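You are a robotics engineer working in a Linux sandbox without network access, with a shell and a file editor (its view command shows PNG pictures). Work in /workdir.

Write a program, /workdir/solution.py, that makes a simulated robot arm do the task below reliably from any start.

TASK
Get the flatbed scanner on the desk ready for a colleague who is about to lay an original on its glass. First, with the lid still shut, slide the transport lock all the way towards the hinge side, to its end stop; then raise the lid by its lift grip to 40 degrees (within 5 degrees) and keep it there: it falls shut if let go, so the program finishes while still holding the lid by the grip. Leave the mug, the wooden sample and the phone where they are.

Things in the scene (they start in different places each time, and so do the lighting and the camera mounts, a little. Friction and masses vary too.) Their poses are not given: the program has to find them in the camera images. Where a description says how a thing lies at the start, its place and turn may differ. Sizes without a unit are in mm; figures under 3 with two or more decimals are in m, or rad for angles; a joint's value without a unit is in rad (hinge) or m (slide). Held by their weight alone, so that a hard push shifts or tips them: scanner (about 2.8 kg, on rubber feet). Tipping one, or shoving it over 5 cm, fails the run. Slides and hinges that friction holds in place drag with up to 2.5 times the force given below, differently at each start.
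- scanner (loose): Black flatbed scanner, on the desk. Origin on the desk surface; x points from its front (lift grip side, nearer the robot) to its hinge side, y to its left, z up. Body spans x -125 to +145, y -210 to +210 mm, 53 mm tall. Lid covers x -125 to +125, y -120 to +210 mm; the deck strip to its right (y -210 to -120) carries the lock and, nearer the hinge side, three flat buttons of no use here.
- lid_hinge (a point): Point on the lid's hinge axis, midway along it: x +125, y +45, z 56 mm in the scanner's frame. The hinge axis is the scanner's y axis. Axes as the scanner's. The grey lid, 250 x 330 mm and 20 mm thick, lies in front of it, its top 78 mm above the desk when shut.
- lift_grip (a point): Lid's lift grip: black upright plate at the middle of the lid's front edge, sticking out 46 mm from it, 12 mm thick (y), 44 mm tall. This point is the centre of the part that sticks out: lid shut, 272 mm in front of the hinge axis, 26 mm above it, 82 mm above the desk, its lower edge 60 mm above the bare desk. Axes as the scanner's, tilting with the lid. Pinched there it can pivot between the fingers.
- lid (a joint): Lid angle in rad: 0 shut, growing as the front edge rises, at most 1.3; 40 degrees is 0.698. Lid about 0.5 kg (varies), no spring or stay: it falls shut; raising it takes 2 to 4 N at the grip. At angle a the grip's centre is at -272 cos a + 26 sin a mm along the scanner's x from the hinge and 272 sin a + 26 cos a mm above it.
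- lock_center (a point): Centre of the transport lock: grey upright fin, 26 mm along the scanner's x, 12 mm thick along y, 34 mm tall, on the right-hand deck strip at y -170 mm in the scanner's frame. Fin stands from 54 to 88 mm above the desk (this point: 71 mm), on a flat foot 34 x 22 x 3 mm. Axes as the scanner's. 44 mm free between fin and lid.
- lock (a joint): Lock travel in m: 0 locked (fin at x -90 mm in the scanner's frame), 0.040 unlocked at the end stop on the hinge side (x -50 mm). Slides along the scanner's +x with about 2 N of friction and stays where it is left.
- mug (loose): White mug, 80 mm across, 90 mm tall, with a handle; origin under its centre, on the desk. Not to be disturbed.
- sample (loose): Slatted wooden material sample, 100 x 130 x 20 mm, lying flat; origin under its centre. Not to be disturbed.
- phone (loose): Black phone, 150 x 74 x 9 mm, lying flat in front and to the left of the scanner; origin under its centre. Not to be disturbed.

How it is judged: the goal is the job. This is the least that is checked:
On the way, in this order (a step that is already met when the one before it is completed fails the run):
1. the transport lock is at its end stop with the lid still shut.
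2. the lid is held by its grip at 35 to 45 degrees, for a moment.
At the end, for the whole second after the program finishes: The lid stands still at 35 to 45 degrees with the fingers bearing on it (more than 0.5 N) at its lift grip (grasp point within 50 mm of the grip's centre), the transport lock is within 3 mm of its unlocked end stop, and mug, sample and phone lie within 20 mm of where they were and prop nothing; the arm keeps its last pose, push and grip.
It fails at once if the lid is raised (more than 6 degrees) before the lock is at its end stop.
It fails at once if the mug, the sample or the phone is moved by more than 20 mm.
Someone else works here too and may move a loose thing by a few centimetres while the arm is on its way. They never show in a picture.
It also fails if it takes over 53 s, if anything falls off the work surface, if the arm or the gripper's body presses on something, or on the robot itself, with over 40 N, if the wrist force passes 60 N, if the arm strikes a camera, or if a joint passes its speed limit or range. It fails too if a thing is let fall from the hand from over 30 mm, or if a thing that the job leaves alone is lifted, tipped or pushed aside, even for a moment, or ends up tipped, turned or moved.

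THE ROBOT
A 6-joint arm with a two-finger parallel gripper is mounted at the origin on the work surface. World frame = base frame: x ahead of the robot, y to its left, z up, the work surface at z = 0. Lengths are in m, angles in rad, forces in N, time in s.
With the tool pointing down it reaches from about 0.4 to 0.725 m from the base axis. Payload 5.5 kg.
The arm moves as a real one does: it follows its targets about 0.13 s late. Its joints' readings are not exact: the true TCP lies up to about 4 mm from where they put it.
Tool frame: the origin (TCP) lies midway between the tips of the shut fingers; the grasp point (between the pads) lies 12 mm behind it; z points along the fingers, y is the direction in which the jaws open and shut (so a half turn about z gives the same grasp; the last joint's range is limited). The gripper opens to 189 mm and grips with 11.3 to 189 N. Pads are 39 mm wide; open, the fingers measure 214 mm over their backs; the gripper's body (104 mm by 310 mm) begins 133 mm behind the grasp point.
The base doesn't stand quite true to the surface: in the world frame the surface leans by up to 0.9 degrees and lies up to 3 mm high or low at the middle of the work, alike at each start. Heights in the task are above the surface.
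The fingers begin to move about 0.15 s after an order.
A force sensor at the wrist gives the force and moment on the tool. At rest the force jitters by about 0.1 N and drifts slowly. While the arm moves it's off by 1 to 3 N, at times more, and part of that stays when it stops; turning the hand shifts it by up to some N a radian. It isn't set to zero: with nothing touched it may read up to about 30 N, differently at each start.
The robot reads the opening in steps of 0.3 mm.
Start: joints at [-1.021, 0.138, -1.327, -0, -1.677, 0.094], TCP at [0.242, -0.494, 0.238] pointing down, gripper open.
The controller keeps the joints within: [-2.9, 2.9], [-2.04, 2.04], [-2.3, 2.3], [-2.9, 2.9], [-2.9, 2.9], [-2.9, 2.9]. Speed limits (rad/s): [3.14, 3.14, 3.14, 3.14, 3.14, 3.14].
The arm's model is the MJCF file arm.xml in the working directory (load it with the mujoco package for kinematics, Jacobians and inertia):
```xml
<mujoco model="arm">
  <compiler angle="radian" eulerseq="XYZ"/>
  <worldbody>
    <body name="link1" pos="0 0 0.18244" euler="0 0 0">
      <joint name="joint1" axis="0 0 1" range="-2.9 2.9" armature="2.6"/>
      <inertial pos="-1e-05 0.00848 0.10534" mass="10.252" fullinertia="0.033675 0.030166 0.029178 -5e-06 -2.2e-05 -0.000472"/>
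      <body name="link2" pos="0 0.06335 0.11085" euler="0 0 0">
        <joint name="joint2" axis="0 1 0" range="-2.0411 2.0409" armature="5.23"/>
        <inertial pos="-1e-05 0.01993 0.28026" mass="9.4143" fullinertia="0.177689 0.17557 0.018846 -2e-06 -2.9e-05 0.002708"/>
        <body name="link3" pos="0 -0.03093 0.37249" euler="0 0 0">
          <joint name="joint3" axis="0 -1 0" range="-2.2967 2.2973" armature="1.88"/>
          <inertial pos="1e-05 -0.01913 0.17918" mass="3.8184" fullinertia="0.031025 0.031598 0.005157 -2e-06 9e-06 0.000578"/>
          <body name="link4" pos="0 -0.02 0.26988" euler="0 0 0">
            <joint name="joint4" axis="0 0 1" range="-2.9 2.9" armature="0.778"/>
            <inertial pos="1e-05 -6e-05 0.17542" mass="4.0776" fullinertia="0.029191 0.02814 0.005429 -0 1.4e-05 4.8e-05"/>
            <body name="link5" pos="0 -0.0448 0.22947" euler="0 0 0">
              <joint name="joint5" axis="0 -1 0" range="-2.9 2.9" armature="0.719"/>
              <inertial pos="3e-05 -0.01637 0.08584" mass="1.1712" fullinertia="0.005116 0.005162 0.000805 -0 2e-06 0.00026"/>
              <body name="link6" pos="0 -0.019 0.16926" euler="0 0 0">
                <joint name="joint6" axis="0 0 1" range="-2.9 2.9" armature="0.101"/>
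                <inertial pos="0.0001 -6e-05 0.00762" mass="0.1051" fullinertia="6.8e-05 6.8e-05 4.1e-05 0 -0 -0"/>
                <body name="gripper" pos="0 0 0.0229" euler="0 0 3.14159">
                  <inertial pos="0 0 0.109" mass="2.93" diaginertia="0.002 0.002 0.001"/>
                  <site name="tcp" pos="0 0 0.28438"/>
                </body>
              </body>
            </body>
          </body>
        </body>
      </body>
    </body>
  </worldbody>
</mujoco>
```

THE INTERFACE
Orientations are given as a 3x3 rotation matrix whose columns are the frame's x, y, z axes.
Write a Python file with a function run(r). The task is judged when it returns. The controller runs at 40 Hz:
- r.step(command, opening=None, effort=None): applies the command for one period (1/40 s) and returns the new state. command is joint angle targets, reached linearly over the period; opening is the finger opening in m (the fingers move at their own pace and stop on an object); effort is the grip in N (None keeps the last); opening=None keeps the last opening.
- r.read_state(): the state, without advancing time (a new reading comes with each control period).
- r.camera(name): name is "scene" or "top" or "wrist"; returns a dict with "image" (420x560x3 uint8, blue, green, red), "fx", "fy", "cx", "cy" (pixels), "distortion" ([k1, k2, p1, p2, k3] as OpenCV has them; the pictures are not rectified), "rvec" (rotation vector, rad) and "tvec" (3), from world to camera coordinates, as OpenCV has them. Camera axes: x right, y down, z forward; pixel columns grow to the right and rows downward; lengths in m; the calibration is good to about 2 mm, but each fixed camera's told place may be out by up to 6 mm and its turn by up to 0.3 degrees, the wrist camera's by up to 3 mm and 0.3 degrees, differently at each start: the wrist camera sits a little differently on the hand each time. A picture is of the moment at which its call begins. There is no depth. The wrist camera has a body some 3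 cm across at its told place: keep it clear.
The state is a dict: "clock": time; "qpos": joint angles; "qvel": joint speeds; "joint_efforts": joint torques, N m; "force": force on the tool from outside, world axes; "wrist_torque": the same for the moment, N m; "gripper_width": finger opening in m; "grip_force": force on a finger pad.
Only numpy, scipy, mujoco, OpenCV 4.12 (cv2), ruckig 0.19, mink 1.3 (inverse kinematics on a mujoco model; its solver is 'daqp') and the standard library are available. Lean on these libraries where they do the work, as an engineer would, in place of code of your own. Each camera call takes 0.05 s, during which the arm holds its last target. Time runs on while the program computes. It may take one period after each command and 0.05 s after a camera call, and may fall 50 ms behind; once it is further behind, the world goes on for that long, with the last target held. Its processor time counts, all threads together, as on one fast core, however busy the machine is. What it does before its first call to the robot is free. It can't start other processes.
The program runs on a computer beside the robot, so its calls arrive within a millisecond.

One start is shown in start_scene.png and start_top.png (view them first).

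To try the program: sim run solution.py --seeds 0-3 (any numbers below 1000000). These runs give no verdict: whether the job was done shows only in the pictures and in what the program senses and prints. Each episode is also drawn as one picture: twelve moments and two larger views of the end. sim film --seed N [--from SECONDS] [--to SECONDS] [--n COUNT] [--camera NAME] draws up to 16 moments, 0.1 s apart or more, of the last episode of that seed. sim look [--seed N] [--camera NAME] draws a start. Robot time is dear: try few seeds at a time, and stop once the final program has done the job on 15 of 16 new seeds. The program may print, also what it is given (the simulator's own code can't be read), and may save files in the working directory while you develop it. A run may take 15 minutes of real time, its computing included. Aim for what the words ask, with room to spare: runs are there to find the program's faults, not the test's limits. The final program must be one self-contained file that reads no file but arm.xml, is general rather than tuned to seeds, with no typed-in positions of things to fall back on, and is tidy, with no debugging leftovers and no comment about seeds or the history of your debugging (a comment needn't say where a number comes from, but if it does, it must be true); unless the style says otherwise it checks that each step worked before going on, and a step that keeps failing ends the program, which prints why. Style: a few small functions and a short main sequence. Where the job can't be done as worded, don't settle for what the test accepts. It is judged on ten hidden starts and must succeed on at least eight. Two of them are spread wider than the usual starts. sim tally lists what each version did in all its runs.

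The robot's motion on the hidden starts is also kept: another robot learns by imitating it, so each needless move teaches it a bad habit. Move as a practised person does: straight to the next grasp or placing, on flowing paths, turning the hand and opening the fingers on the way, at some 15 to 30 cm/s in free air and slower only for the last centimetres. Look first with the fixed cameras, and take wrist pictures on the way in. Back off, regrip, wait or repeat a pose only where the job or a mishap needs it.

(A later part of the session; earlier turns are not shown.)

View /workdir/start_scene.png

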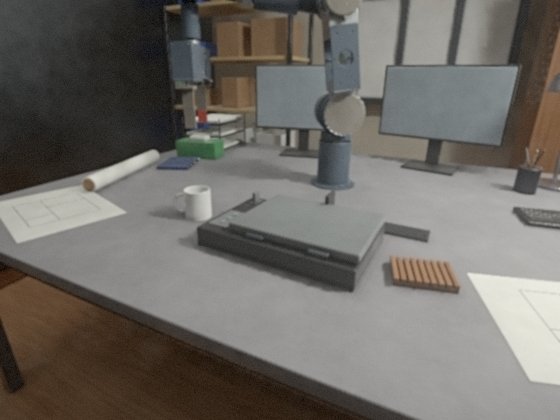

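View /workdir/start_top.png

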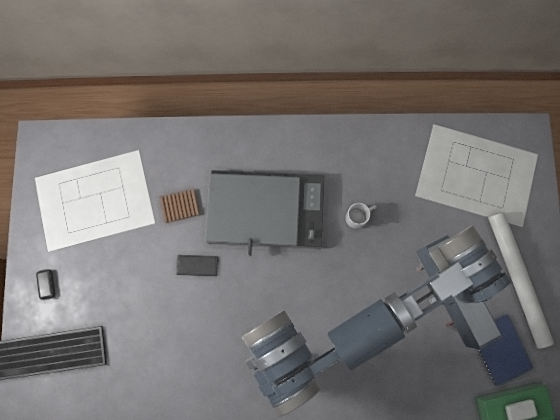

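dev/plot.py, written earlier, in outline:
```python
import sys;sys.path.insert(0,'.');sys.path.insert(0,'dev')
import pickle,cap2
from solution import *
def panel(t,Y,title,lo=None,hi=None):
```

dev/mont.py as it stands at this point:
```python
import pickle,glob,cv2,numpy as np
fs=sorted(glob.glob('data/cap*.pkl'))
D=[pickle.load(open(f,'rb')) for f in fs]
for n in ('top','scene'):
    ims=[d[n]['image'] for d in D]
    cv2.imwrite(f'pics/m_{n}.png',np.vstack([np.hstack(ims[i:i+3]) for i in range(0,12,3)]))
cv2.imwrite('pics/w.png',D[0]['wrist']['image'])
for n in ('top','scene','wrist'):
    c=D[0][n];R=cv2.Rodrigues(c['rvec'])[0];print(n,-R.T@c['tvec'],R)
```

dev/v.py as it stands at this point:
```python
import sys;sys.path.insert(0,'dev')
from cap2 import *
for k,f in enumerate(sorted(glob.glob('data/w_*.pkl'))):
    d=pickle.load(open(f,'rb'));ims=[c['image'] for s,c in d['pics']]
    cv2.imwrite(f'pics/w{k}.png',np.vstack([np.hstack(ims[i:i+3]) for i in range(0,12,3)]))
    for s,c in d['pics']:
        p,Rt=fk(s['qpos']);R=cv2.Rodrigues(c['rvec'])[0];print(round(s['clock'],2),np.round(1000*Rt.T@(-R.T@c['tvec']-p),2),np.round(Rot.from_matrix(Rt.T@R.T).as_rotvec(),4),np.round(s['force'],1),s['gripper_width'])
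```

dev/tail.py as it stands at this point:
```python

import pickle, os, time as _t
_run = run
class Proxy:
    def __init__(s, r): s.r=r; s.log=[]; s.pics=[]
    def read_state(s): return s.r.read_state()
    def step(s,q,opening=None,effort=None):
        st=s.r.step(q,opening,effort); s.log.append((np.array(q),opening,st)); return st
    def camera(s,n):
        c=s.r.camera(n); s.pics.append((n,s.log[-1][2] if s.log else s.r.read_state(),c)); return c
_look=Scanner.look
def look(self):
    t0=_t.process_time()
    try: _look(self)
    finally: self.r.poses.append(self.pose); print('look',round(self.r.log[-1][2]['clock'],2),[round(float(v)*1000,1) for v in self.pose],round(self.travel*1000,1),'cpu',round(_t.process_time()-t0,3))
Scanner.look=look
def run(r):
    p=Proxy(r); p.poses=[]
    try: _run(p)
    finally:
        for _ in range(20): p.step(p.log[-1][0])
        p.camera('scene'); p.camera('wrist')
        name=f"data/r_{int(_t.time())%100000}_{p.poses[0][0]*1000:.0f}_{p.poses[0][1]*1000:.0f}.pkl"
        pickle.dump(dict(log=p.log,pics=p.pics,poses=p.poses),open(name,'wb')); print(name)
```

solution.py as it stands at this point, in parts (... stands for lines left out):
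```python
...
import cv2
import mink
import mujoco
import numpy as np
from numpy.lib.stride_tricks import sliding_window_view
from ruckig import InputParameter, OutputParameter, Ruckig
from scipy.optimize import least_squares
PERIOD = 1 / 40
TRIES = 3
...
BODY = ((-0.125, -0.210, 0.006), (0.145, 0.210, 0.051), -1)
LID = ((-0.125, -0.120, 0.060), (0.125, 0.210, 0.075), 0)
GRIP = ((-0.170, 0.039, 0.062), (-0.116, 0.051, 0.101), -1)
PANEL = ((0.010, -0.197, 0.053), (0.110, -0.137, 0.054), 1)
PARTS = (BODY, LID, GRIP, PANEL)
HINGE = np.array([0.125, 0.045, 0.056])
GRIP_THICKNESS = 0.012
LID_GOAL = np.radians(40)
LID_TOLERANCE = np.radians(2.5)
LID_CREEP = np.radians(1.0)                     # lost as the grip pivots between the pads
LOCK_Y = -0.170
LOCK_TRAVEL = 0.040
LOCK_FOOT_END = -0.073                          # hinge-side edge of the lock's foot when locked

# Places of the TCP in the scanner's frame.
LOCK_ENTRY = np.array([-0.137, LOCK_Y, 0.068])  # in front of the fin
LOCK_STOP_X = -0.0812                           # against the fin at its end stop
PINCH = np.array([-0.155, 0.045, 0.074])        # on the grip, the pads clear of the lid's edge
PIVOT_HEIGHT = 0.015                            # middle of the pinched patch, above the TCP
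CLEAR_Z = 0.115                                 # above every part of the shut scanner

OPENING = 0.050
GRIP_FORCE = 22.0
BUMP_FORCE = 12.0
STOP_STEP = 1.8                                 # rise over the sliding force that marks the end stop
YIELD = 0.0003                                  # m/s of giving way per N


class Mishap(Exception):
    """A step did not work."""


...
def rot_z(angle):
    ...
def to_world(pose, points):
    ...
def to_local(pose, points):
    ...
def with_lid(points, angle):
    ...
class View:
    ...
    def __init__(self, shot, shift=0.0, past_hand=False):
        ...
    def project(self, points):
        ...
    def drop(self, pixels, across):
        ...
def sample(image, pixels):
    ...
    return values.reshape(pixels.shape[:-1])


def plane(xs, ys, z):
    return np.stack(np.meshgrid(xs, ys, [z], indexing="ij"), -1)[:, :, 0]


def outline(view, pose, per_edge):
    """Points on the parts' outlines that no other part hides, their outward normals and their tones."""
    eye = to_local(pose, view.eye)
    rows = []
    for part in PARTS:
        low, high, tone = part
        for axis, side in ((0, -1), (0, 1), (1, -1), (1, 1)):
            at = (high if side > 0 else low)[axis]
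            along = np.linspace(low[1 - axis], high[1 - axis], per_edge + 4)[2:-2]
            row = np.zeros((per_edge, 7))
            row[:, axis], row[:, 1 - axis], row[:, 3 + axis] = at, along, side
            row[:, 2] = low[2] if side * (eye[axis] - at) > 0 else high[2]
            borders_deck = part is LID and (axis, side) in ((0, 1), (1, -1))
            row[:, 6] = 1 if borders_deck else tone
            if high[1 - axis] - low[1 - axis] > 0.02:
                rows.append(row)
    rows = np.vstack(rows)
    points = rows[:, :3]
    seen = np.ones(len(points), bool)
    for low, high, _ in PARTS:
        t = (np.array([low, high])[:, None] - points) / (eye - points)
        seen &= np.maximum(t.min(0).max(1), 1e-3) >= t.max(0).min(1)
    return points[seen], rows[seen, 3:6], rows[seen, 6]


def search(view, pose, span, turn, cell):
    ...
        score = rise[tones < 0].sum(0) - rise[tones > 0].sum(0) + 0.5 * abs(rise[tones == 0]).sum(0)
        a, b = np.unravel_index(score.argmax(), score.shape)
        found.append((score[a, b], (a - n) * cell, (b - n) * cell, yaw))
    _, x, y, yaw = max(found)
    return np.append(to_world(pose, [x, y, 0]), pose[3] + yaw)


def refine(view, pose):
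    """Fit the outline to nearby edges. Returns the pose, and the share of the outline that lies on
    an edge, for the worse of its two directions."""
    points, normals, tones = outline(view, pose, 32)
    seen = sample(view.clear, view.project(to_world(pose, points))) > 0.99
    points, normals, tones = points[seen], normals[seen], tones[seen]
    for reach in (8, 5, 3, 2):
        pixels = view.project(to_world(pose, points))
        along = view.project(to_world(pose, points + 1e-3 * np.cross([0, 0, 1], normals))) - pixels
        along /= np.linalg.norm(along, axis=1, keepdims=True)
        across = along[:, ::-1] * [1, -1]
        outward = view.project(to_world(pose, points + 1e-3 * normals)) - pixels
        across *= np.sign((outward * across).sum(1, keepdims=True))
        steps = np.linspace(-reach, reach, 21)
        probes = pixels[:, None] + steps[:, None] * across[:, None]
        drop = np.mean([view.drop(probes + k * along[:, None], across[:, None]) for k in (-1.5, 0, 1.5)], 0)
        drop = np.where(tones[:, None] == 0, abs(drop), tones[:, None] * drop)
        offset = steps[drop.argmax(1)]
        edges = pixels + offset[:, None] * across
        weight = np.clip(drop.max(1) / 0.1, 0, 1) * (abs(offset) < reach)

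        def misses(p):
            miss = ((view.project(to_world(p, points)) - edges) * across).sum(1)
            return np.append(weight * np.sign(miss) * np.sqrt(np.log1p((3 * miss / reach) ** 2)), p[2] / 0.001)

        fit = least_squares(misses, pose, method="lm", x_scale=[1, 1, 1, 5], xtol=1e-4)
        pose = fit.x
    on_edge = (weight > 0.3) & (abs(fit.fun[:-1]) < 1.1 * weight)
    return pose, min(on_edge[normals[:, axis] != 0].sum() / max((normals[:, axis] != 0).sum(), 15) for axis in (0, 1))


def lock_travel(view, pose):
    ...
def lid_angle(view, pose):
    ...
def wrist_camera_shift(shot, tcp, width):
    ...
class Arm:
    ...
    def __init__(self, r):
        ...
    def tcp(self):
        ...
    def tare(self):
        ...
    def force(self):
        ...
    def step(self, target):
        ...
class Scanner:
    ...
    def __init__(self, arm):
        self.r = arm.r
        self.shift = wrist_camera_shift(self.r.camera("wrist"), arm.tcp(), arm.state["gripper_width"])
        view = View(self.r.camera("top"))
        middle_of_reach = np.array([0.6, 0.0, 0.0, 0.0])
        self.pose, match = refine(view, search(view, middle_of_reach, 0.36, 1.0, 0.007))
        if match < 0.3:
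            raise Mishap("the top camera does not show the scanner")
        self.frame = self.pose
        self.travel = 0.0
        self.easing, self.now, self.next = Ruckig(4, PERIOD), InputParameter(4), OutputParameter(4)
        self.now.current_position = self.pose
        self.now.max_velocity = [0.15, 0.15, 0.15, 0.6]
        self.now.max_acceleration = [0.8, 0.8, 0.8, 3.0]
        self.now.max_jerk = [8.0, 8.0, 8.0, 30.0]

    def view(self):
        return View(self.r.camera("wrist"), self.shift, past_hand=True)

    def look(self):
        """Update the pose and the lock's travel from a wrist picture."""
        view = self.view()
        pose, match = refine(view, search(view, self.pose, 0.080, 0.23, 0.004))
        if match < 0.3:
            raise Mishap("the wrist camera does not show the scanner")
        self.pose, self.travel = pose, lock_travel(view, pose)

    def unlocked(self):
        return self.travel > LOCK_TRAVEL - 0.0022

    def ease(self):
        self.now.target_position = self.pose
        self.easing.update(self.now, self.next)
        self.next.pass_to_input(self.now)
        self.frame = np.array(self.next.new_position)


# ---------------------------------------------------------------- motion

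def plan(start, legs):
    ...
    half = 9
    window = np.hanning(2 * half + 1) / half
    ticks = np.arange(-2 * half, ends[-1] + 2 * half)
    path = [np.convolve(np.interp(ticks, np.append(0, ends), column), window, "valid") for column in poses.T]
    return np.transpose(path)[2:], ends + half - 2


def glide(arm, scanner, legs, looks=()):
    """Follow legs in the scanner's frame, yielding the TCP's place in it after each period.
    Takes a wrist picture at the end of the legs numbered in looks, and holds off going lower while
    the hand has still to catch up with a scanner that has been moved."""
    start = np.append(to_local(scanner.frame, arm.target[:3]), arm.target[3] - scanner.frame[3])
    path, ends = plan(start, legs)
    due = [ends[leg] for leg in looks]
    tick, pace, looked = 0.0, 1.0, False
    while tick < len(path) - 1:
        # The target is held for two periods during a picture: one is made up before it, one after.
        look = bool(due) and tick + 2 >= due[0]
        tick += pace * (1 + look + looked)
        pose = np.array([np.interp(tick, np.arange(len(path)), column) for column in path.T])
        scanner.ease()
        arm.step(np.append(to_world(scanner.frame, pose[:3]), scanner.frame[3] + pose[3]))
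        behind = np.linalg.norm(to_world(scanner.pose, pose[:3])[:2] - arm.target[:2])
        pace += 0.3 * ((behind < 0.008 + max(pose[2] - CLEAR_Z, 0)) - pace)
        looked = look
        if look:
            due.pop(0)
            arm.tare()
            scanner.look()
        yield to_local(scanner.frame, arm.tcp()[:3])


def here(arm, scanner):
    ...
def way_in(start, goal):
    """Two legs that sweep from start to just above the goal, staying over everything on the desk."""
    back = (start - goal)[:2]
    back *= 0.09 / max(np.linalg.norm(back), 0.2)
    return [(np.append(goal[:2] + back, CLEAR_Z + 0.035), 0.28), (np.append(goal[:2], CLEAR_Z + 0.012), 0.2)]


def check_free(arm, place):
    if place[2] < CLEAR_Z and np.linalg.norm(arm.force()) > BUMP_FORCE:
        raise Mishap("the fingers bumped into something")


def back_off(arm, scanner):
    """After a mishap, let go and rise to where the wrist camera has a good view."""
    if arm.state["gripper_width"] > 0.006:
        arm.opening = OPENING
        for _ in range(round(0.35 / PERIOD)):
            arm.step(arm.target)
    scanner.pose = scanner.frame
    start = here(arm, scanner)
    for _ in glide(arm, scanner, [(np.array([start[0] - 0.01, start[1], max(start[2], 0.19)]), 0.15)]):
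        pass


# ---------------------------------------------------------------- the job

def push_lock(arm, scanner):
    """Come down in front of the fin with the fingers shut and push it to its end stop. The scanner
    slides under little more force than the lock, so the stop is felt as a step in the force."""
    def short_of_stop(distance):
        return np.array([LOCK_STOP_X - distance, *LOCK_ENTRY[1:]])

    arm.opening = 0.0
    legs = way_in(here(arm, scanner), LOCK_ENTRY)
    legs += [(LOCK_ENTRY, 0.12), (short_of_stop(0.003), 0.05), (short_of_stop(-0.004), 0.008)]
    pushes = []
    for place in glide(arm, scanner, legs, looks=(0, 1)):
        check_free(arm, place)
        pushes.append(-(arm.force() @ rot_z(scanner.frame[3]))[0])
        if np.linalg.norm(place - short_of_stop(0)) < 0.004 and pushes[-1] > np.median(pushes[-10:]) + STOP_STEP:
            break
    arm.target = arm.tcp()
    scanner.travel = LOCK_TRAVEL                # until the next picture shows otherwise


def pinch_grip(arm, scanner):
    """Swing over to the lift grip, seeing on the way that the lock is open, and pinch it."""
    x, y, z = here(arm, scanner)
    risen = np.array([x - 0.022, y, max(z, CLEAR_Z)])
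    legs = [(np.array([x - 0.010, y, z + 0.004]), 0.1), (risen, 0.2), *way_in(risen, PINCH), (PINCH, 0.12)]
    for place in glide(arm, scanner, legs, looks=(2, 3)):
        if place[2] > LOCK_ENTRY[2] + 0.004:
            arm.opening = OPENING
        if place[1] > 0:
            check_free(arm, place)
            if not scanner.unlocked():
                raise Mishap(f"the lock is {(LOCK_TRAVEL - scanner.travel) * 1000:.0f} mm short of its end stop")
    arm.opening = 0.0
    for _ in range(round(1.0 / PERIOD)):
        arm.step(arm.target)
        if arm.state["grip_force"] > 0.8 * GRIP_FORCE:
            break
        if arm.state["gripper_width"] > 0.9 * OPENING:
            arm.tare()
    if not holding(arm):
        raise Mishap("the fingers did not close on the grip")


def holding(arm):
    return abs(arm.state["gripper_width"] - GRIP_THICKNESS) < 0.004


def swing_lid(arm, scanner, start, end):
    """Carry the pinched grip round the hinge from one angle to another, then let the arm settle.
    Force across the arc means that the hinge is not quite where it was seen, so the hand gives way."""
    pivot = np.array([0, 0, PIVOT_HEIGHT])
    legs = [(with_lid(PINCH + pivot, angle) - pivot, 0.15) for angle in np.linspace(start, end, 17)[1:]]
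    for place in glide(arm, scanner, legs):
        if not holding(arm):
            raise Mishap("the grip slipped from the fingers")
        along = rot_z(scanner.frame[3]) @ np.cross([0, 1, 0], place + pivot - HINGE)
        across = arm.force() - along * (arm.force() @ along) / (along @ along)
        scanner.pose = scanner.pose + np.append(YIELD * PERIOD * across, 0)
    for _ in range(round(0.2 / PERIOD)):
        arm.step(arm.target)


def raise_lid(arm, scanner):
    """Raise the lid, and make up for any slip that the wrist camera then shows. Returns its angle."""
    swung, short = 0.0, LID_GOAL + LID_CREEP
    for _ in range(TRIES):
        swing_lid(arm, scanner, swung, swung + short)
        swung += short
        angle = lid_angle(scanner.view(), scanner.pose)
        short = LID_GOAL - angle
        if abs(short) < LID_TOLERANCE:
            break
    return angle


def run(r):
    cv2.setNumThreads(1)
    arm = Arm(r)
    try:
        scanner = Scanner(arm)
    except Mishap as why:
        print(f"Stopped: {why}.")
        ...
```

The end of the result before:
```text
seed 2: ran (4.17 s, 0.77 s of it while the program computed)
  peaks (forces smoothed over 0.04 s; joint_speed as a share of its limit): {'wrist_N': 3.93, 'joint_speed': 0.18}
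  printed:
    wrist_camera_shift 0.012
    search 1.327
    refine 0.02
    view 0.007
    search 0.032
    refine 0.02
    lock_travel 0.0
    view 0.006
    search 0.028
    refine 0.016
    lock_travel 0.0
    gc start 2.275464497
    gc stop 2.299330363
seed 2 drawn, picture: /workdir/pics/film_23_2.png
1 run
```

```bash
cd /workdir; python3 - <<'E'
s=open('solution.py').read()
a=s.index("def outline");b=s.index("def refine")
s=s[:a]+'''def outline(view, pose, spacing):
    """Points on the parts' outlines that no other part hides, their outward normals and their tones."""
    eye = to_local(pose, view.eye)
    rows = []
    for part in PARTS:
        low, high, tone = part
        for axis, side in ((0, -1), (0, 1), (1, -1), (1, 1)):
            at = (high if side > 0 else low)[axis]
            step = spacing if part in (BODY, LID) else spacing / 2
            along = np.arange(low[1 - axis] + 0.007, high[1 - axis] - 0.006, step)
            row = np.zeros((len(along), 7))
            row[:, axis], row[:, 1 - axis], row[:, 3 + axis] = at, along, side
            row[:, 2] = low[2] if side * (eye[axis] - at) > 0 else high[2]
            borders_deck = part is LID and (axis, side) in ((0, 1), (1, -1))
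            row[:, 6] = 1 if borders_deck else tone
            rows.append(row)
    rows = np.vstack(rows)
    for low, high, _ in PARTS:
        t = (np.array([low, high])[:, None] - rows[:, :3]) / (eye - rows[:, :3])
        rows = rows[np.maximum(t.min(0).max(1), 1e-3) >= t.max(0).min(1)]
    return rows[:, :3], rows[:, 3:6], rows[:, 6]


def search(view, pose, span, turn, cell):
    """The pose within span and turn of the given one whose outline best matches the edges in a plan
    of the picture. An outline point scores by the edge under it, and against if there is none."""
    height, radius = 0.06, 0.33
    points, normals, tones = outline(view, pose, 0.008)
    eye = to_local(pose, view.eye)
    points = points + (eye - points) * ((height - points[:, 2:]) / (eye[2] - points[:, 2:]))
    axes, signs = abs(normals).argmax(1), (1 - tones * normals.sum(1)).astype(int)
    n, margin = int(span / cell), int(radius / cell)
    ticks = np.arange(-n - margin, n + margin + 1) * cell
    pixels = view.project(to_world(pose, plane(ticks, ticks, height)))
    plan = sample(cv2.GaussianBlur(view.shade, (0, 0), 0.4 * cell * view.shot["fx"] / eye[2]), pixels)
    slope, seen = np.array(np.gradient(plan)), sample(view.clear, pixels)
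    found = []
    for yaw in np.arange(-turn, turn, cell / 0.15):
        rise = np.tanh(np.tensordot(rot_z(-yaw)[:2, :2].astype(np.float32), slope, 1) / 0.05)
        votes = (50 * seen * (np.array([-rise, 0.8 * abs(rise), rise]) - 0.25)).astype(np.int8)
        i, j, _ = np.rint(points @ rot_z(yaw).T / cell).astype(int).T + margin
        score = sliding_window_view(votes, (2 * n + 1, 2 * n + 1), (2, 3))[signs, axes, i, j].sum(0, np.int16)
        a, b = np.unravel_index(score.argmax(), score.shape)
        found.append((score[a, b], (a - n) * cell, (b - n) * cell, yaw))
    _, x, y, yaw = max(found)
    return np.append(to_world(pose, [x, y, 0]), pose[3] + yaw)


'''+s[b:]
s=s.replace("outline(view, pose, 32)","outline(view, pose, 0.005)")
open('solution.py','w').write(s)
E
cat > dev/t7.py <<'E'
import sys;sys.path.insert(0,'.');sys.path.insert(0,'dev')
import pickle,glob,time
from solution import *
cv2.setNumThreads(1)
np.set_printoptions(precision=1,suppress=True,linewidth=150)
rng=np.random.default_rng(0)
for f in sorted(glob.glob('data/cap*.pkl')):
    d=pickle.load(open(f,'rb'));t=time.process_time();v=View(d['top']);p,m=refine(v,search(v,np.array([.6,0,0,0]),.36,1.,.007));print(p*1000,round(m,2),round(time.process_time()-t,2))
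items=[]
for f in sorted(glob.glob('data/w_*.pkl')):
    d=pickle.load(open(f,'rb'));v=View(d['top']);p0,m=refine(v,search(v,np.array([.6,0,0,0]),.36,1.,.007))
    v=View(d['pics'][3][1],0,True);p0,m=refine(v,search(v,p0,.08,.23,.004))
    items+=[(f,i,c,p0) for i,(s,c) in enumerate(d['pics']) if i in(0,1,3,7,9)]
for f in sorted(glob.glob('data/r_*.pkl')+glob.glob('old/r_*.pkl')):
    d=pickle.load(open(f,'rb'));items+=[(f,i,d['pics'][2+i][2],d['poses'][max(i,1)]) for i in range(len(d['poses']))]
if len(sys.argv)>1: items=[it for it in items if sys.argv[1] in it[0]]
for crop in(0,60):
  bad=0;good=[];T=[]
  for f,i,c,p0 in items:
    v=View(c,0,True);v.clear[:crop]=0;out=[]
    for k in range(5):
        t=time.process_time();p,m=refine(v,search(v,p0+rng.uniform(-1,1,4)*[.06,.06,0,.17],.08,.23,.004));T.append(time.process_time()-t)
        q=[-.12,-.17,.07] if to_local(p0,v.eye)[1]<-.1 else [-.15,.045,.08]
        e=np.linalg.norm(to_world(p,q)-to_world(p0,q))*1000
        if e>7 or m<.4: out.append((round(e),round(m,2)))
        if e<=7: good.append(m)
    if out: print(crop,f,i,out)
  print(crop,len(good),len(T),np.percentile(good,[0,2,10,50])*100,np.mean(T))
E
python3 dev/t7.py 2>&1 | sed 's/np.float64//g'
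```

```text
[573.  157.   -0.4 157.2] 0.71 0.13
[ 589.6   32.6    0.  -268.1] 0.76 0.13
[ 576.9  -25.6   -0.6 -311.5] 0.74 0.14
[ 550.3   13.4   -0.4 -226.2] 0.79 0.12
[582.5 182.3   0.1 318.2] 0.65 0.14
[ 561.    11.    -1.2 -297.2] 0.74 0.15
[ 579.    -4.4   -0.6 -189.9] 0.78 0.14
[ 589.4  -29.6   -0.7 -205.4] 0.86 0.13
[ 563.    13.7   -0.1 -227.5] 0.78 0.13
[621.6  39.2  -1.5  56.1] 0.92 0.17
[ 548.3  -30.6   -0.3 -263.8] 0.87 0.18
[593.   16.2  -0.3  30.5] 0.78 0.13
0 data/w_0.570_0.155.pkl 1 [(4, (0.36)), (4, (0.37)), (4, (0.36)), (4, (0.38)), (4, (0.37))]
0 data/r_23677_574_157.pkl 0 [(132, (0.0)), (9, (0.88)), (9, (0.4)), (9, (0.93)), (9, (0.75))]
0 old/r_23544_578_152.pkl 0 [(9, (0.79)), (9, (0.79)), (9, (0.79)), (9, (0.5)), (9, (0.88))]
0 180 190 [36.1 37.5 54.7 66.7] 0.049594544399999954
60 data/r_23677_567_12.pkl 0 [(11, (0.68)), (11, (0.72)), (11, (0.71)), (11, (0.7))]
60 data/r_23677_574_157.pkl 0 [(75, (0.18)), (9, (0.93)), (81, (0.25)), (9, (0.93)), (81, (0.25))]
60 data/r_23677_574_157.pkl 1 [(13, (0.29)), (14, (0.27))]
60 data/r_23679_579_-31.pkl 0 [(90, (0.28)), (90, (0.32))]
60 old/r_23544_578_152.pkl 0 [(9, (0.67)), (9, (0.51)), (82, (0.18)), (9, (0.51)), (9, (0.67))]
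60 172 190 [49.1 50.  51.2 68.6] 0.04427368703157896
```

```bash
cd /workdir; python3 - <<'E'
s=open('solution.py').read()
a=s.index("    def look(self):");b=s.index("    def unlocked")
s=s[:a]+'''    def look(self):
        """Update the pose and the lock's travel from a wrist picture, if it shows the scanner."""
        view = self.view()
        pose, match = refine(view, search(view, self.pose, 0.080, 0.23, 0.004))
        if match > GOOD_MATCH:
            self.pose, self.travel = pose, lock_travel(view, pose)
        return match > GOOD_MATCH

'''+s[b:]
s=s.replace("        if match < 0.3:\n","        if match < GOOD_MATCH:\n")
s=s.replace("YIELD = 0.0003   ","GOOD_MATCH = 0.35                               # share of the outline that must lie on edges\nYIELD = 0.0007   ")
s=s.replace("OPENING = 0.050","OPENING = 0.046")
s=s.replace('''        self.frame = np.array(self.next.new_position)
''','''        self.frame = np.array(self.next.new_position)

    def shift_by(self, step):
        self.pose = self.pose + np.append(step, 0)
        self.now.current_position = self.frame + np.append(step, 0)
''')
s=s.replace("self.shift = wrist","self.camera_shift = wrist").replace('"wrist"), self.shift,','"wrist"), self.camera_shift,')
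s=s.replace('''        scanner.ease()
        arm.step(np.append(to_world(scanner.frame, pose[:3]), scanner.frame[3] + pose[3]))
''','''        command(arm, scanner, pose[:3], pose[3])
''')
s=s.replace('''            scanner.look()
        yield''','''            if not scanner.look() and not due:
                raise Mishap("the wrist camera does not show the scanner")
        yield''')
s=s.replace('''def glide(''','''def command(arm, scanner, place, yaw=0.0):
    scanner.ease()
    arm.step(np.append(to_world(scanner.frame, place), scanner.frame[3] + yaw))


def glide(''')
s=s.replace('''    back *= 0.09 / max(np.linalg.norm(back), 0.2)
''','''    back *= np.array([0.03, 0.09]) / max(np.linalg.norm(back), 0.2)
''')
s=s.replace("CLEAR_Z + 0.035), 0.28)","CLEAR_Z + 0.04), 0.28)")
a=s.index("def pinch_grip");b=s.index("def raise_lid")
s=s[:a]+'''def pinch_grip(arm, scanner):
    """Swing over to the lift grip, seeing on the way that the lock is open, and pinch it."""
    x, y, z = here(arm, scanner)
    risen = np.array([x - 0.032, y, max(z, CLEAR_Z)])
    legs = [(np.array([x - 0.016, y, z]), 0.07), (risen, 0.2), *way_in(risen, PINCH), (PINCH, 0.12)]
    for place in glide(arm, scanner, legs, looks=(2, 3)):
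        if place[2] > LOCK_ENTRY[2] + 0.004:
            arm.opening = OPENING
        if place[1] > 0:
            check_free(arm, place)
            if not scanner.unlocked():
                raise Mishap(f"the lock is {(LOCK_TRAVEL - scanner.travel) * 1000:.0f} mm short of its end stop")
    for _ in range(round(1.5 / PERIOD)):
        arm.opening = max(min(arm.opening - 0.04 * PERIOD, GRIP_THICKNESS + 0.010), 0.0)
        command(arm, scanner, PINCH)
        if arm.state["gripper_width"] > GRIP_THICKNESS + 0.012:
            arm.tare()
        give_way(arm, scanner)
        if arm.state["grip_force"] > 0.8 * GRIP_FORCE:
            break
    arm.opening = 0.0
    if not holding(arm):
        raise Mishap("the fingers did not close on the grip")


def holding(arm):
    return abs(arm.state["gripper_width"] - GRIP_THICKNESS) < 0.004


def give_way(arm, scanner):
    """Force across the grip's arc means that the hinge is not quite where it was seen: yield to it."""
    pivot = to_local(scanner.frame, arm.tcp()[:3]) + PIVOT
    along = rot_z(scanner.frame[3]) @ np.cross([0, 1, 0], pivot - HINGE)
    across = arm.force() - along * (arm.force() @ along) / (along @ along)
    beyond_noise = 1 - FORCE_NOISE / max(np.linalg.norm(across), FORCE_NOISE)
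    scanner.shift_by(YIELD * PERIOD * beyond_noise * across)


def swing_lid(arm, scanner, start, end):
    """Carry the pinched grip round the hinge from one angle to another, until the arm is at rest."""
    arc = [with_lid(PINCH + PIVOT, angle) - PIVOT for angle in np.linspace(start, end, 17)[1:]]
    for _ in glide(arm, scanner, list(zip(arc, [0.06] + [0.15] * 14 + [0.08]))):
        if not holding(arm):
            raise Mishap("the grip slipped from the fingers")
        give_way(arm, scanner)
    places = []
    for _ in range(round(3.0 / PERIOD)):
        command(arm, scanner, arc[-1])
        give_way(arm, scanner)
        places.append(arm.tcp()[:3])
        if len(places) >= 20 and np.ptp(places[-20:], axis=0).max() < 0.0003:
            break
    if not holding(arm):
        raise Mishap("the grip slipped from the fingers")


'''+s[b:]
s=s.replace("PIVOT_HEIGHT = 0.015                            # middle of the pinched patch, above the TCP","PIVOT = np.array([0, 0, 0.015])                 # from the TCP to the middle of the pinched patch")
s=s.replace("BUMP_FORCE = 12.0\n","BUMP_FORCE = 12.0\nFORCE_NOISE = 2.0\n")
s=s.replace("LID_CREEP = np.radians(1.0)","LID_CREEP = np.radians(0.5)")
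open('solution.py','w').write(s)
t=open('dev/tail.py').read()
t=t.replace("try: _look(self)","try: return _look(self)").replace("range(20): p.step","range(45): p.step")
open('dev/tail.py','w').write(t)
E
mv data/r_* old/; cat solution.py dev/tail.py > dev/logged.py; sim run dev/logged.py --seeds 1,3,5,6
```

```text
seed 1: ran (12.31 s, 0.06 s of it while the program computed)
  peaks (forces smoothed over 0.04 s; joint_speed as a share of its limit): {'wrist_N': 9.18, 'joint_speed': 0.2}
  printed:
    look 2.06 [577.7, 151.2, -0.6, 160.3] 4.5 cpu 0.079
    look 2.48 [579.5, 143.4, 0.7, 160.6] 5.5 cpu 0.07
    look 5.63 [580.7, 143.4, -0.3, 164.0] 40.0 cpu 0.061
    look 6.11 [582.1, 143.2, -1.1, 164.6] 40.0 cpu 0.064
    Done: lock seen at 40.0 mm, lid held at 40.9 degrees.
    data/r_23901_578_151.pkl
seed 3: ran (12.03 s, 0.06 s of it while the program computed)
  peaks (forces smoothed over 0.04 s; joint_speed as a share of its limit): {'wrist_N': 10.42, 'joint_speed': 0.21}
  printed:
    look 1.53 [576.6, 1.3, 2.5, -186.4] 9.5 cpu 0.07
    look 2.01 [577.7, 1.8, 0.6, -184.1] 9.5 cpu 0.047
    look 5.28 [579.3, 1.1, 0.3, -180.5] 40.0 cpu 0.06
    look 5.76 [580.5, 1.8, 0.7, -180.8] 40.0 cpu 0.061
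    Done: lock seen at 40.0 mm, lid held at 40.0 degrees.
    data/r_23900_577_1.pkl
seed 5: ran (12.88 s, 0.13 s of it while the program computed)
  peaks (forces smoothed over 0.04 s; joint_speed as a share of its limit): {'wrist_N': 9.65, 'joint_speed': 0.18}
  printed:
    look 2.31 [585.6, 182.2, 1.5, 318.1] 7.0 cpu 0.052
    look 2.66 [585.2, 181.5, 0.1, 323.6] 7.0 cpu 0.054
    look 5.83 [586.3, 181.2, -0.3, 326.7] 40.0 cpu 0.052
    look 6.31 [587.1, 182.8, 2.8, 324.9] 39.5 cpu 0.056
    Done: lock seen at 39.5 mm, lid held at 39.9 degrees.
    data/r_23902_586_182.pkl
seed 6: ran (12.21 s, 0.11 s of it while the program computed)
  peaks (forces smoothed over 0.04 s; joint_speed as a share of its limit): {'wrist_N': 11.16, 'joint_speed': 0.18}
  printed:
    look 1.86 [623.4, 44.3, -1.1, 44.4] 2.5 cpu 0.076
    look 2.26 [622.4, 43.6, -0.4, 55.3] 2.5 cpu 0.056
    look 5.56 [623.9, 43.1, -0.5, 55.2] 40.0 cpu 0.053
    look 6.03 [624.8, 43.6, 0.4, 58.0] 40.0 cpu 0.057
    Done: lock seen at 40.0 mm, lid held at 39.5 degrees.
    data/r_23901_623_44.pkl
seed 1 drawn, picture: /workdir/pics/film_27_1.png
seed 3 drawn, picture: /workdir/pics/film_27_3.png
seed 5 drawn, picture: /workdir/pics/film_27_5.png
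seed 6 drawn, picture: /workdir/pics/film_27_6.png
4 run
```

```bash
cd /workdir; python3 dev/plot.py data/r_23901_623_44.pkl; cp pics/plot.png pics/plot2.png; python3 dev/plot.py data/r_23900_577_1.pkl; cat > dev/sum.py <<'E'
import sys;sys.path.insert(0,'dev')
from plot import *
np.set_printoptions(precision=1,suppress=True,linewidth=170)
for f in sys.argv[1:]:
    d,t,P,C,F,G=load(f);L=d['log'];i0=np.argmax((G[:,1]>15)&(P[:,1]>0));F=F-F[i0-12]
    lock=P[(P[:,2]<.08)&(P[:,1]<-.15),0].max()*1000
    n,s,c=d['pics'][-2];a=np.degrees(lid_angle(View(c),d['poses'][-1]))
    print(f,'lock x',round(lock,1),'last1.1s drift',np.ptp(P[-45:],axis=0)*1000,'F end',F[-1],'lift peak',round(np.linalg.norm(F[i0:],axis=1).max(),1),'qerr',round(abs(L[-1][0]-L[-1][2]['qpos']).max()*1000,1),'scene angle',round(a,1),'gaps',np.diff(t)[np.diff(t)>.03]*1000)
E
python3 dev/sum.py data/r_*
```

View /workdir/pics/plot.png

View /workdir/pics/plot2.png

```text
data/r_23900_577_1.pkl lock x -79.7 last1.1s drift [0. 0. 0.] F end [-3.6  4.3 -1.4] lift peak 11.3 qerr 1.2 scene angle 41.6 gaps [75. 75. 75. 75. 75.]
data/r_23901_578_151.pkl lock x -80.9 last1.1s drift [0. 0. 0.] F end [-2.2  4.7 -1.2] lift peak 11.1 qerr 2.6 scene angle 36.9 gaps [75. 75. 75. 75. 75.]
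data/r_23901_623_44.pkl lock x -80.0 last1.1s drift [0. 0. 0.] F end [-3.1  4.3 -2. ] lift peak 12.8 qerr 3.8 scene angle 44.9 gaps [75. 75. 75. 75. 75.]
data/r_23902_586_182.pkl lock x -81.1 last1.1s drift [0. 0. 0.] F end [-2.5  4.  -2.1] lift peak 10.9 qerr 1.6 scene angle 38.1 gaps [75. 75. 75. 75. 75.]
```

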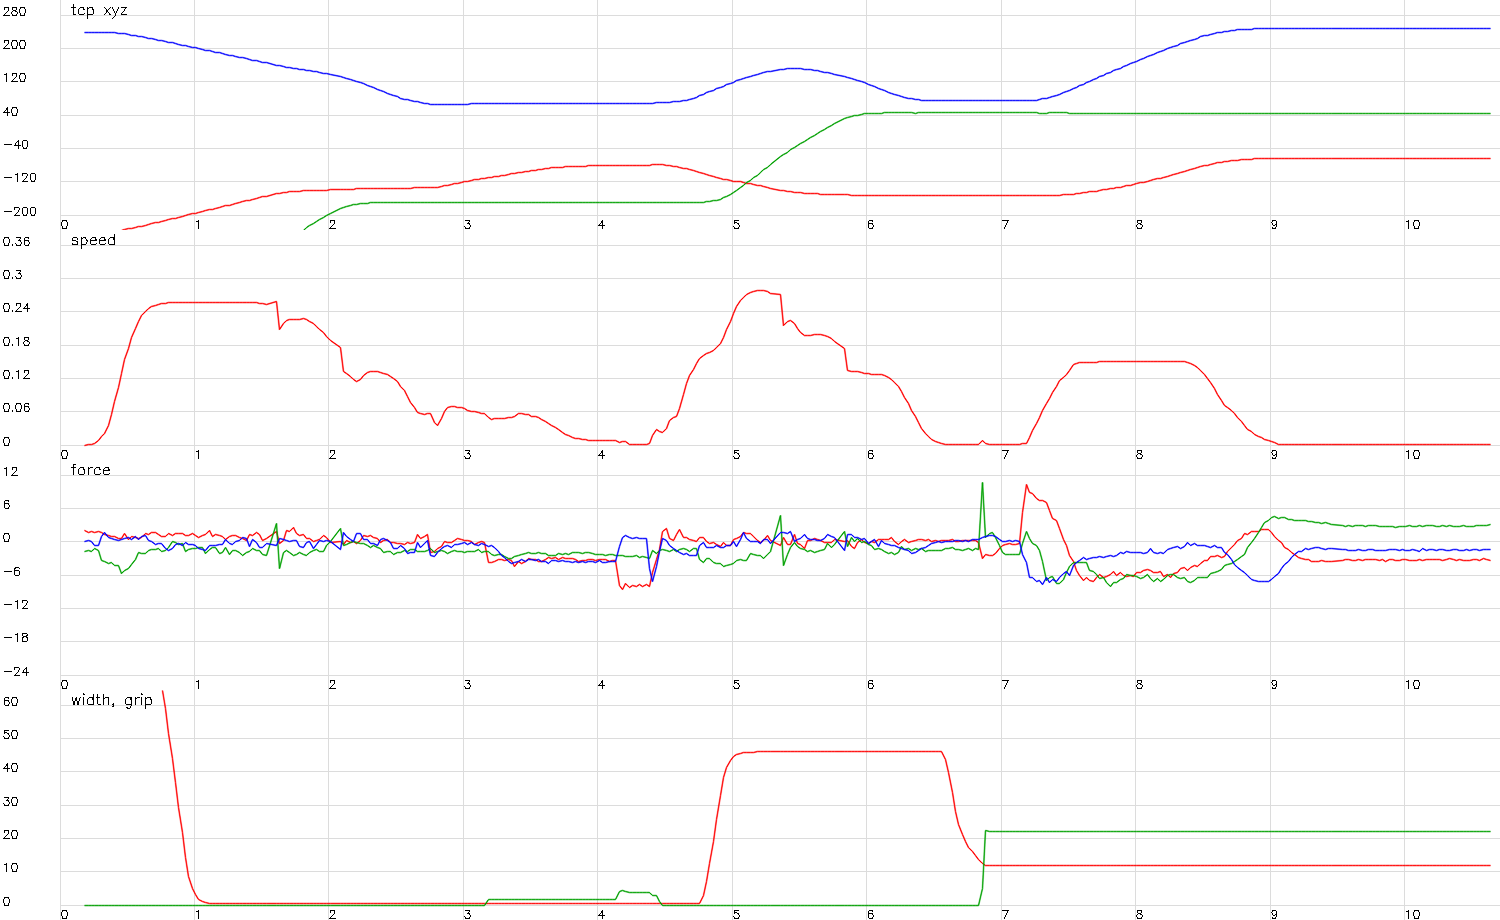

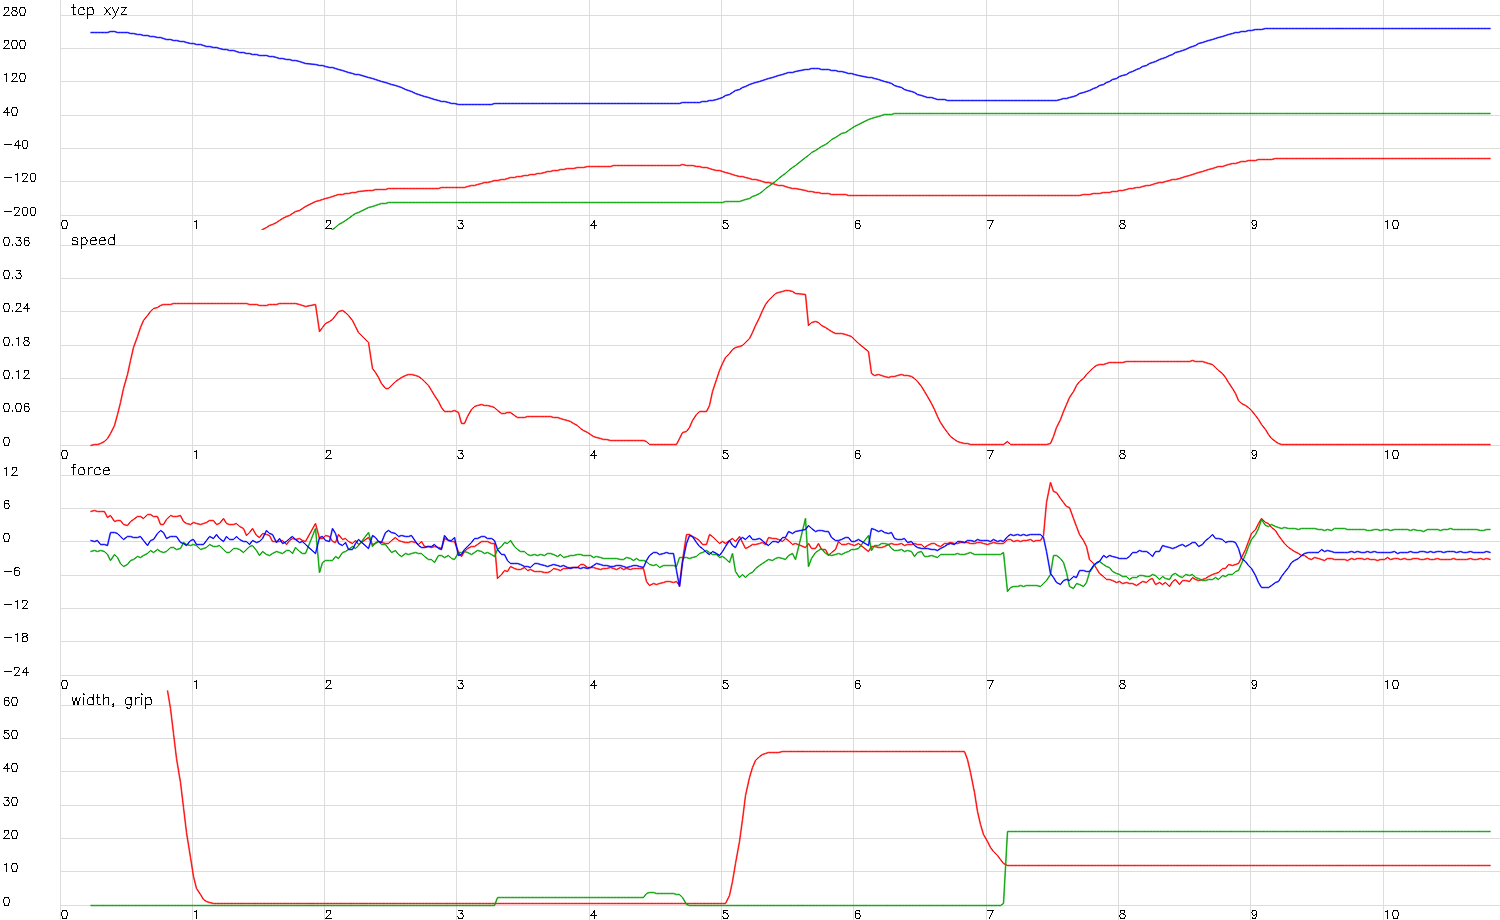

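```bash
cd /workdir; cat > dev/t8.py <<'E'
import sys;sys.path.insert(0,'dev')
from plot import *
import glob,solution
ims=[]
for f in sorted(glob.glob('data/r_*')):
    d=pickle.load(open(f,'rb'));pose=d['poses'][-1];c=d['pics'][-2][2];v=View(c)
    solution.PARTS=(BODY,PANEL);p,m=refine(v,pose);solution.PARTS=(BODY,LID,GRIP,PANEL)
    k=4;im=cv2.resize(np.clip(c['image']*1.4,0,255).astype(np.uint8),None,fx=k,fy=k,interpolation=cv2.INTER_CUBIC)
    for a,col in((35,(255,0,0)),(40,(0,255,0)),(45,(0,0,255))):
        rim=np.linspace([-.125,-.12,.077],[-.125,.21,.077],30)
        for u in v.project(to_world(p,with_lid(rim,np.radians(a)))):cv2.circle(im,tuple(((u+.5)*k).astype(int)),1,col,-1)
    ims.append(im[450:1200,650:1900])
    v=View(d['pics'][-1][2],0,True)
    sides=np.linspace([[-.125,-.12,.075],[-.125,.21,.075]],[[.125,-.12,.075],[.125,.21,.075]],60)[2:40];S=[];A=np.arange(30,50,.25)
    for a in np.radians(A):
        px=v.project(to_world(pose,with_lid(sides,a)));ac=(px[-1]-px[0])[:,::-1]*[1,-1];S.append(np.tanh(abs(v.drop(px,ac/np.linalg.norm(ac,axis=1,keepdims=True)))/.15).sum(0))
    S=np.array(S);print(A[S.argmax(0)],S.max(0).round(1),np.median(S,0).round(1))
cv2.imwrite('pics/z.png',cv2.resize(np.vstack([np.hstack(ims[:2]),np.hstack(ims[2:4])]),None,fx=.75,fy=.75,interpolation=cv2.INTER_AREA))
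E
python3 dev/t8.py
cat > dev/fake.py <<'E'

# fake a moved scanner by corrupting the believed pose at a chosen moment
_init,_look2=Scanner.__init__,Scanner.look
def corrupt(s):
    s.pose=np.append(to_world(s.pose,[DX,DY,0]),s.pose[3]+DA); print('corrupted')
def init(s,arm):
    _init(s,arm); s.n=0
    if WHEN==0: corrupt(s); s.frame=s.pose; s.now.current_position=s.pose
def look2(s):
    ok=_look2(s); s.n+=1
    if s.n<=WHEN and (s.n>=FROM): corrupt(s)
    return ok
Scanner.__init__,Scanner.look=init,look2
E
mk(){ (cat solution.py dev/tail.py; echo "FROM,WHEN,DX,DY,DA=$2"; cat dev/fake.py) > dev/$1.py; }
mv data/r_* old/
mk f1 1,1,-0.04,0.025,0.1; mk f2 2,2,0.035,0.0,0; mk f3 4,4,0.0,0.03,0
sim run dev/f1.py --seeds 7; sim run dev/f2.py --seeds 8; sim run dev/f3.py --seeds 9
```

View /workdir/pics/z.png

```text
[41.5  39.25] [21.  33.4] [ 4.  10.1]
[40.5  41.25] [22.9 15.8] [4.  2.8]
[42.25 38.5 ] [25.5 30.4] [ 2.3 15.4]
[40.75 39.5 ] [18.8 26.9] [ 4.2 10.6]
seed 7: ran (12.38 s, 0.06 s of it while the program computed)
  peaks (forces smoothed over 0.04 s; joint_speed as a share of its limit): {'wrist_N': 13.49, 'joint_speed': 0.22}
  printed:
    look 1.58 [562.6, 15.9, -0.5, -235.1] 11.0 cpu 0.045
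    corrupted
    look 2.03 [561.1, 15.9, -1.9, -217.0] 11.0 cpu 0.046
    look 5.56 [562.7, 14.6, -2.4, -216.4] 39.5 cpu 0.057
    look 6.03 [565.3, 16.2, 2.6, -220.0] 39.5 cpu 0.054
    Done: lock seen at 39.5 mm, lid held at 39.7 degrees.
    data/r_23965_563_16.pkl
seed 7 drawn, picture: /workdir/pics/film_28_7.png
1 run
seed 8: stopped at 2.72 s: the force at the wrist passed 60 N (2.72 s, 0.06 s of it while the program computed)
  peaks (forces smoothed over 0.04 s; joint_speed as a share of its limit): {'wrist_N': 60.63, 'joint_speed': 0.19}
  printed:
    look 1.43 [548.2, -27.1, -0.2, -265.1] 8.0 cpu 0.051
    look 1.91 [548.4, -27.8, 0.2, -260.9] 8.5 cpu 0.049
    corrupted
    Backing off: the fingers bumped into something.
seed 8 drawn, picture: /workdir/pics/film_29_8.png
1 run
seed 9: stopped at 6.27 s: the force at the wrist passed 60 N (6.27 s, 0.06 s of it while the program computed)
  peaks (forces smoothed over 0.04 s; joint_speed as a share of its limit): {'wrist_N': 67.1, 'joint_speed': 0.19}
  printed:
    look 1.68 [586.6, 15.4, 0.2, 35.2] 10.0 cpu 0.045
    look 2.08 [587.1, 14.4, -0.2, 36.9] 9.5 cpu 0.066
    look 5.18 [587.7, 14.3, 0.1, 39.4] 39.5 cpu 0.053
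    look 5.66 [589.3, 13.8, -0.0, 39.4] 39.5 cpu 0.053
    corrupted
    Backing off: the fingers bumped into something.
seed 9 drawn, picture: /workdir/pics/film_30_9.png
1 run
```

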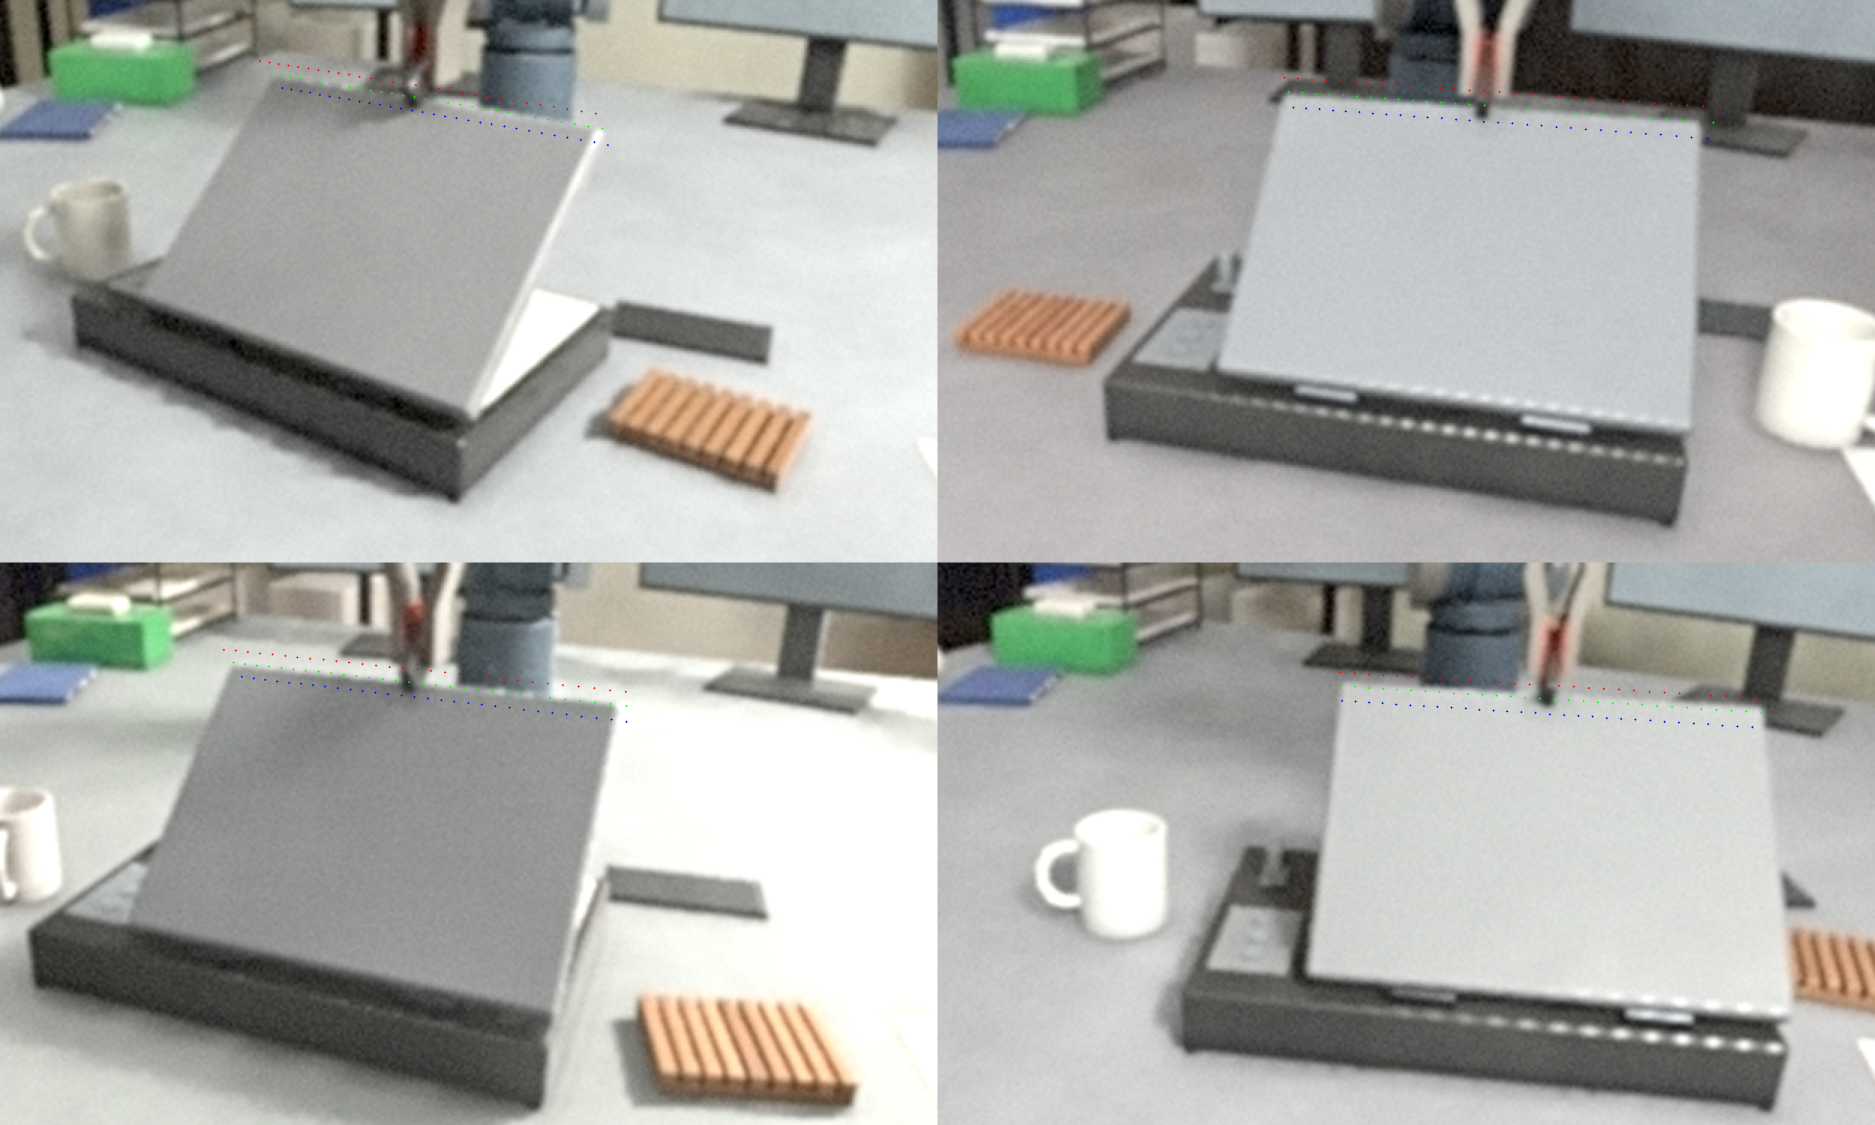

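```bash
cd /workdir; python3 - <<'E'
s=open('solution.py').read()
a=s.index("def check_free");b=s.index("# ---------------------------------------------------------------- the job")
s=s[:a]+'''def check_free(arm, place):
    """On a bump, draw the target back at once: it runs ahead of the arm and would go on pressing."""
    force = np.linalg.norm(arm.force())
    if place[2] < CLEAR_Z and force > BUMP_FORCE:
        arm.step(arm.tcp() + np.append(0.006 * arm.force() / force, 0))
        raise Mishap("the fingers bumped into something")


def back_off(arm, scanner):
    """After a mishap, rise with the fingers open to where the wrist camera has a good view."""
    if arm.state["gripper_width"] > GRIP_THICKNESS / 2 and arm.opening < OPENING:
        arm.opening = OPENING
        for _ in range(round(0.3 / PERIOD)):
            arm.step(arm.target)
    x, y, z = here(arm, scanner)
    for _ in glide(arm, scanner, [(np.array([x - 0.01, y, max(z, 0.19)]), 0.15)]):
        pass


'''+s[b:]
s=s.replace("After a mishap, rise with the fingers open to where","After a mishap, let go of anything held and rise to where")
s=s.replace("(LOCK_ENTRY, 0.12)","(LOCK_ENTRY, 0.09)").replace("(PINCH, 0.12)","(PINCH, 0.09)")
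open('solution.py','w').write(s)
E
mk(){ (cat solution.py dev/tail.py; echo "FROM,WHEN,DX,DY,DA=$2"; cat dev/fake.py) > dev/$1.py; }
mv data/r_* old/
mk f2 2,2,0.035,0.0,0; mk f3 4,4,0.0,0.027,0; mk f4 2,2,-0.015,0,0
sim run dev/f2.py --seeds 8; sim run dev/f3.py --seeds 9; sim run dev/f4.py --seeds 10
```

```text
seed 8: stopped at 2.78 s: the force at the wrist passed 60 N (2.78 s)
  peaks (forces smoothed over 0.04 s; joint_speed as a share of its limit): {'wrist_N': 65.91, 'joint_speed': 0.19}
  printed:
    look 1.38 [548.2, -27.0, -0.3, -264.9] 8.0 cpu 0.048
    look 1.85 [548.4, -27.8, 0.1, -260.8] 8.5 cpu 0.05
    corrupted
seed 8 drawn, picture: /workdir/pics/film_31_8.png
1 run
seed 9: stopped at 6.49 s: the force at the wrist passed 60 N (6.49 s, 0.06 s of it while the program computed)
  peaks (forces smoothed over 0.04 s; joint_speed as a share of its limit): {'wrist_N': 63.7, 'joint_speed': 0.19}
  printed:
    look 1.68 [586.6, 15.4, 0.2, 35.2] 10.0 cpu 0.041
    look 2.08 [587.1, 14.4, -0.3, 36.8] 9.5 cpu 0.046
    look 5.36 [587.7, 14.3, 0.1, 39.5] 40.0 cpu 0.062
    look 5.83 [589.2, 13.9, -0.0, 39.9] 39.5 cpu 0.051
    corrupted
    Backing off: the fingers bumped into something.
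seed 9 drawn, picture: /workdir/pics/film_32_9.png
1 run
seed 10: ran (18.72 s, 0.07 s of it while the program computed)
  peaks (forces smoothed over 0.04 s; joint_speed as a share of its limit): {'wrist_N': 19.45, 'joint_speed': 0.21}
  printed:
    look 1.67 [592.2, 31.7, 0.0, -270.1] 10.5 cpu 0.053
    look 2.14 [590.1, 31.5, -1.3, -252.8] 10.5 cpu 0.05
    corrupted
    look 6.24 [591.4, 30.6, -2.3, -251.8] 28.5 cpu 0.068
    Backing off: the lock is 12 mm short of its end stop.
    look 7.99 [593.4, 30.7, 0.8, -263.7] 29.0 cpu 0.077
    look 8.47 [591.5, 30.7, -2.6, -257.6] 28.5 cpu 0.047
    look 11.82 [591.5, 30.3, -2.2, -251.1] 39.5 cpu 0.057
    look 12.29 [594.3, 31.8, 3.3, -262.3] 40.0 cpu 0.065
    Done: lock seen at 40.0 mm, lid held at 39.6 degrees.
    data/r_24038_592_32.pkl
seed 10 drawn, picture: /workdir/pics/film_33_10.png
1 run
```

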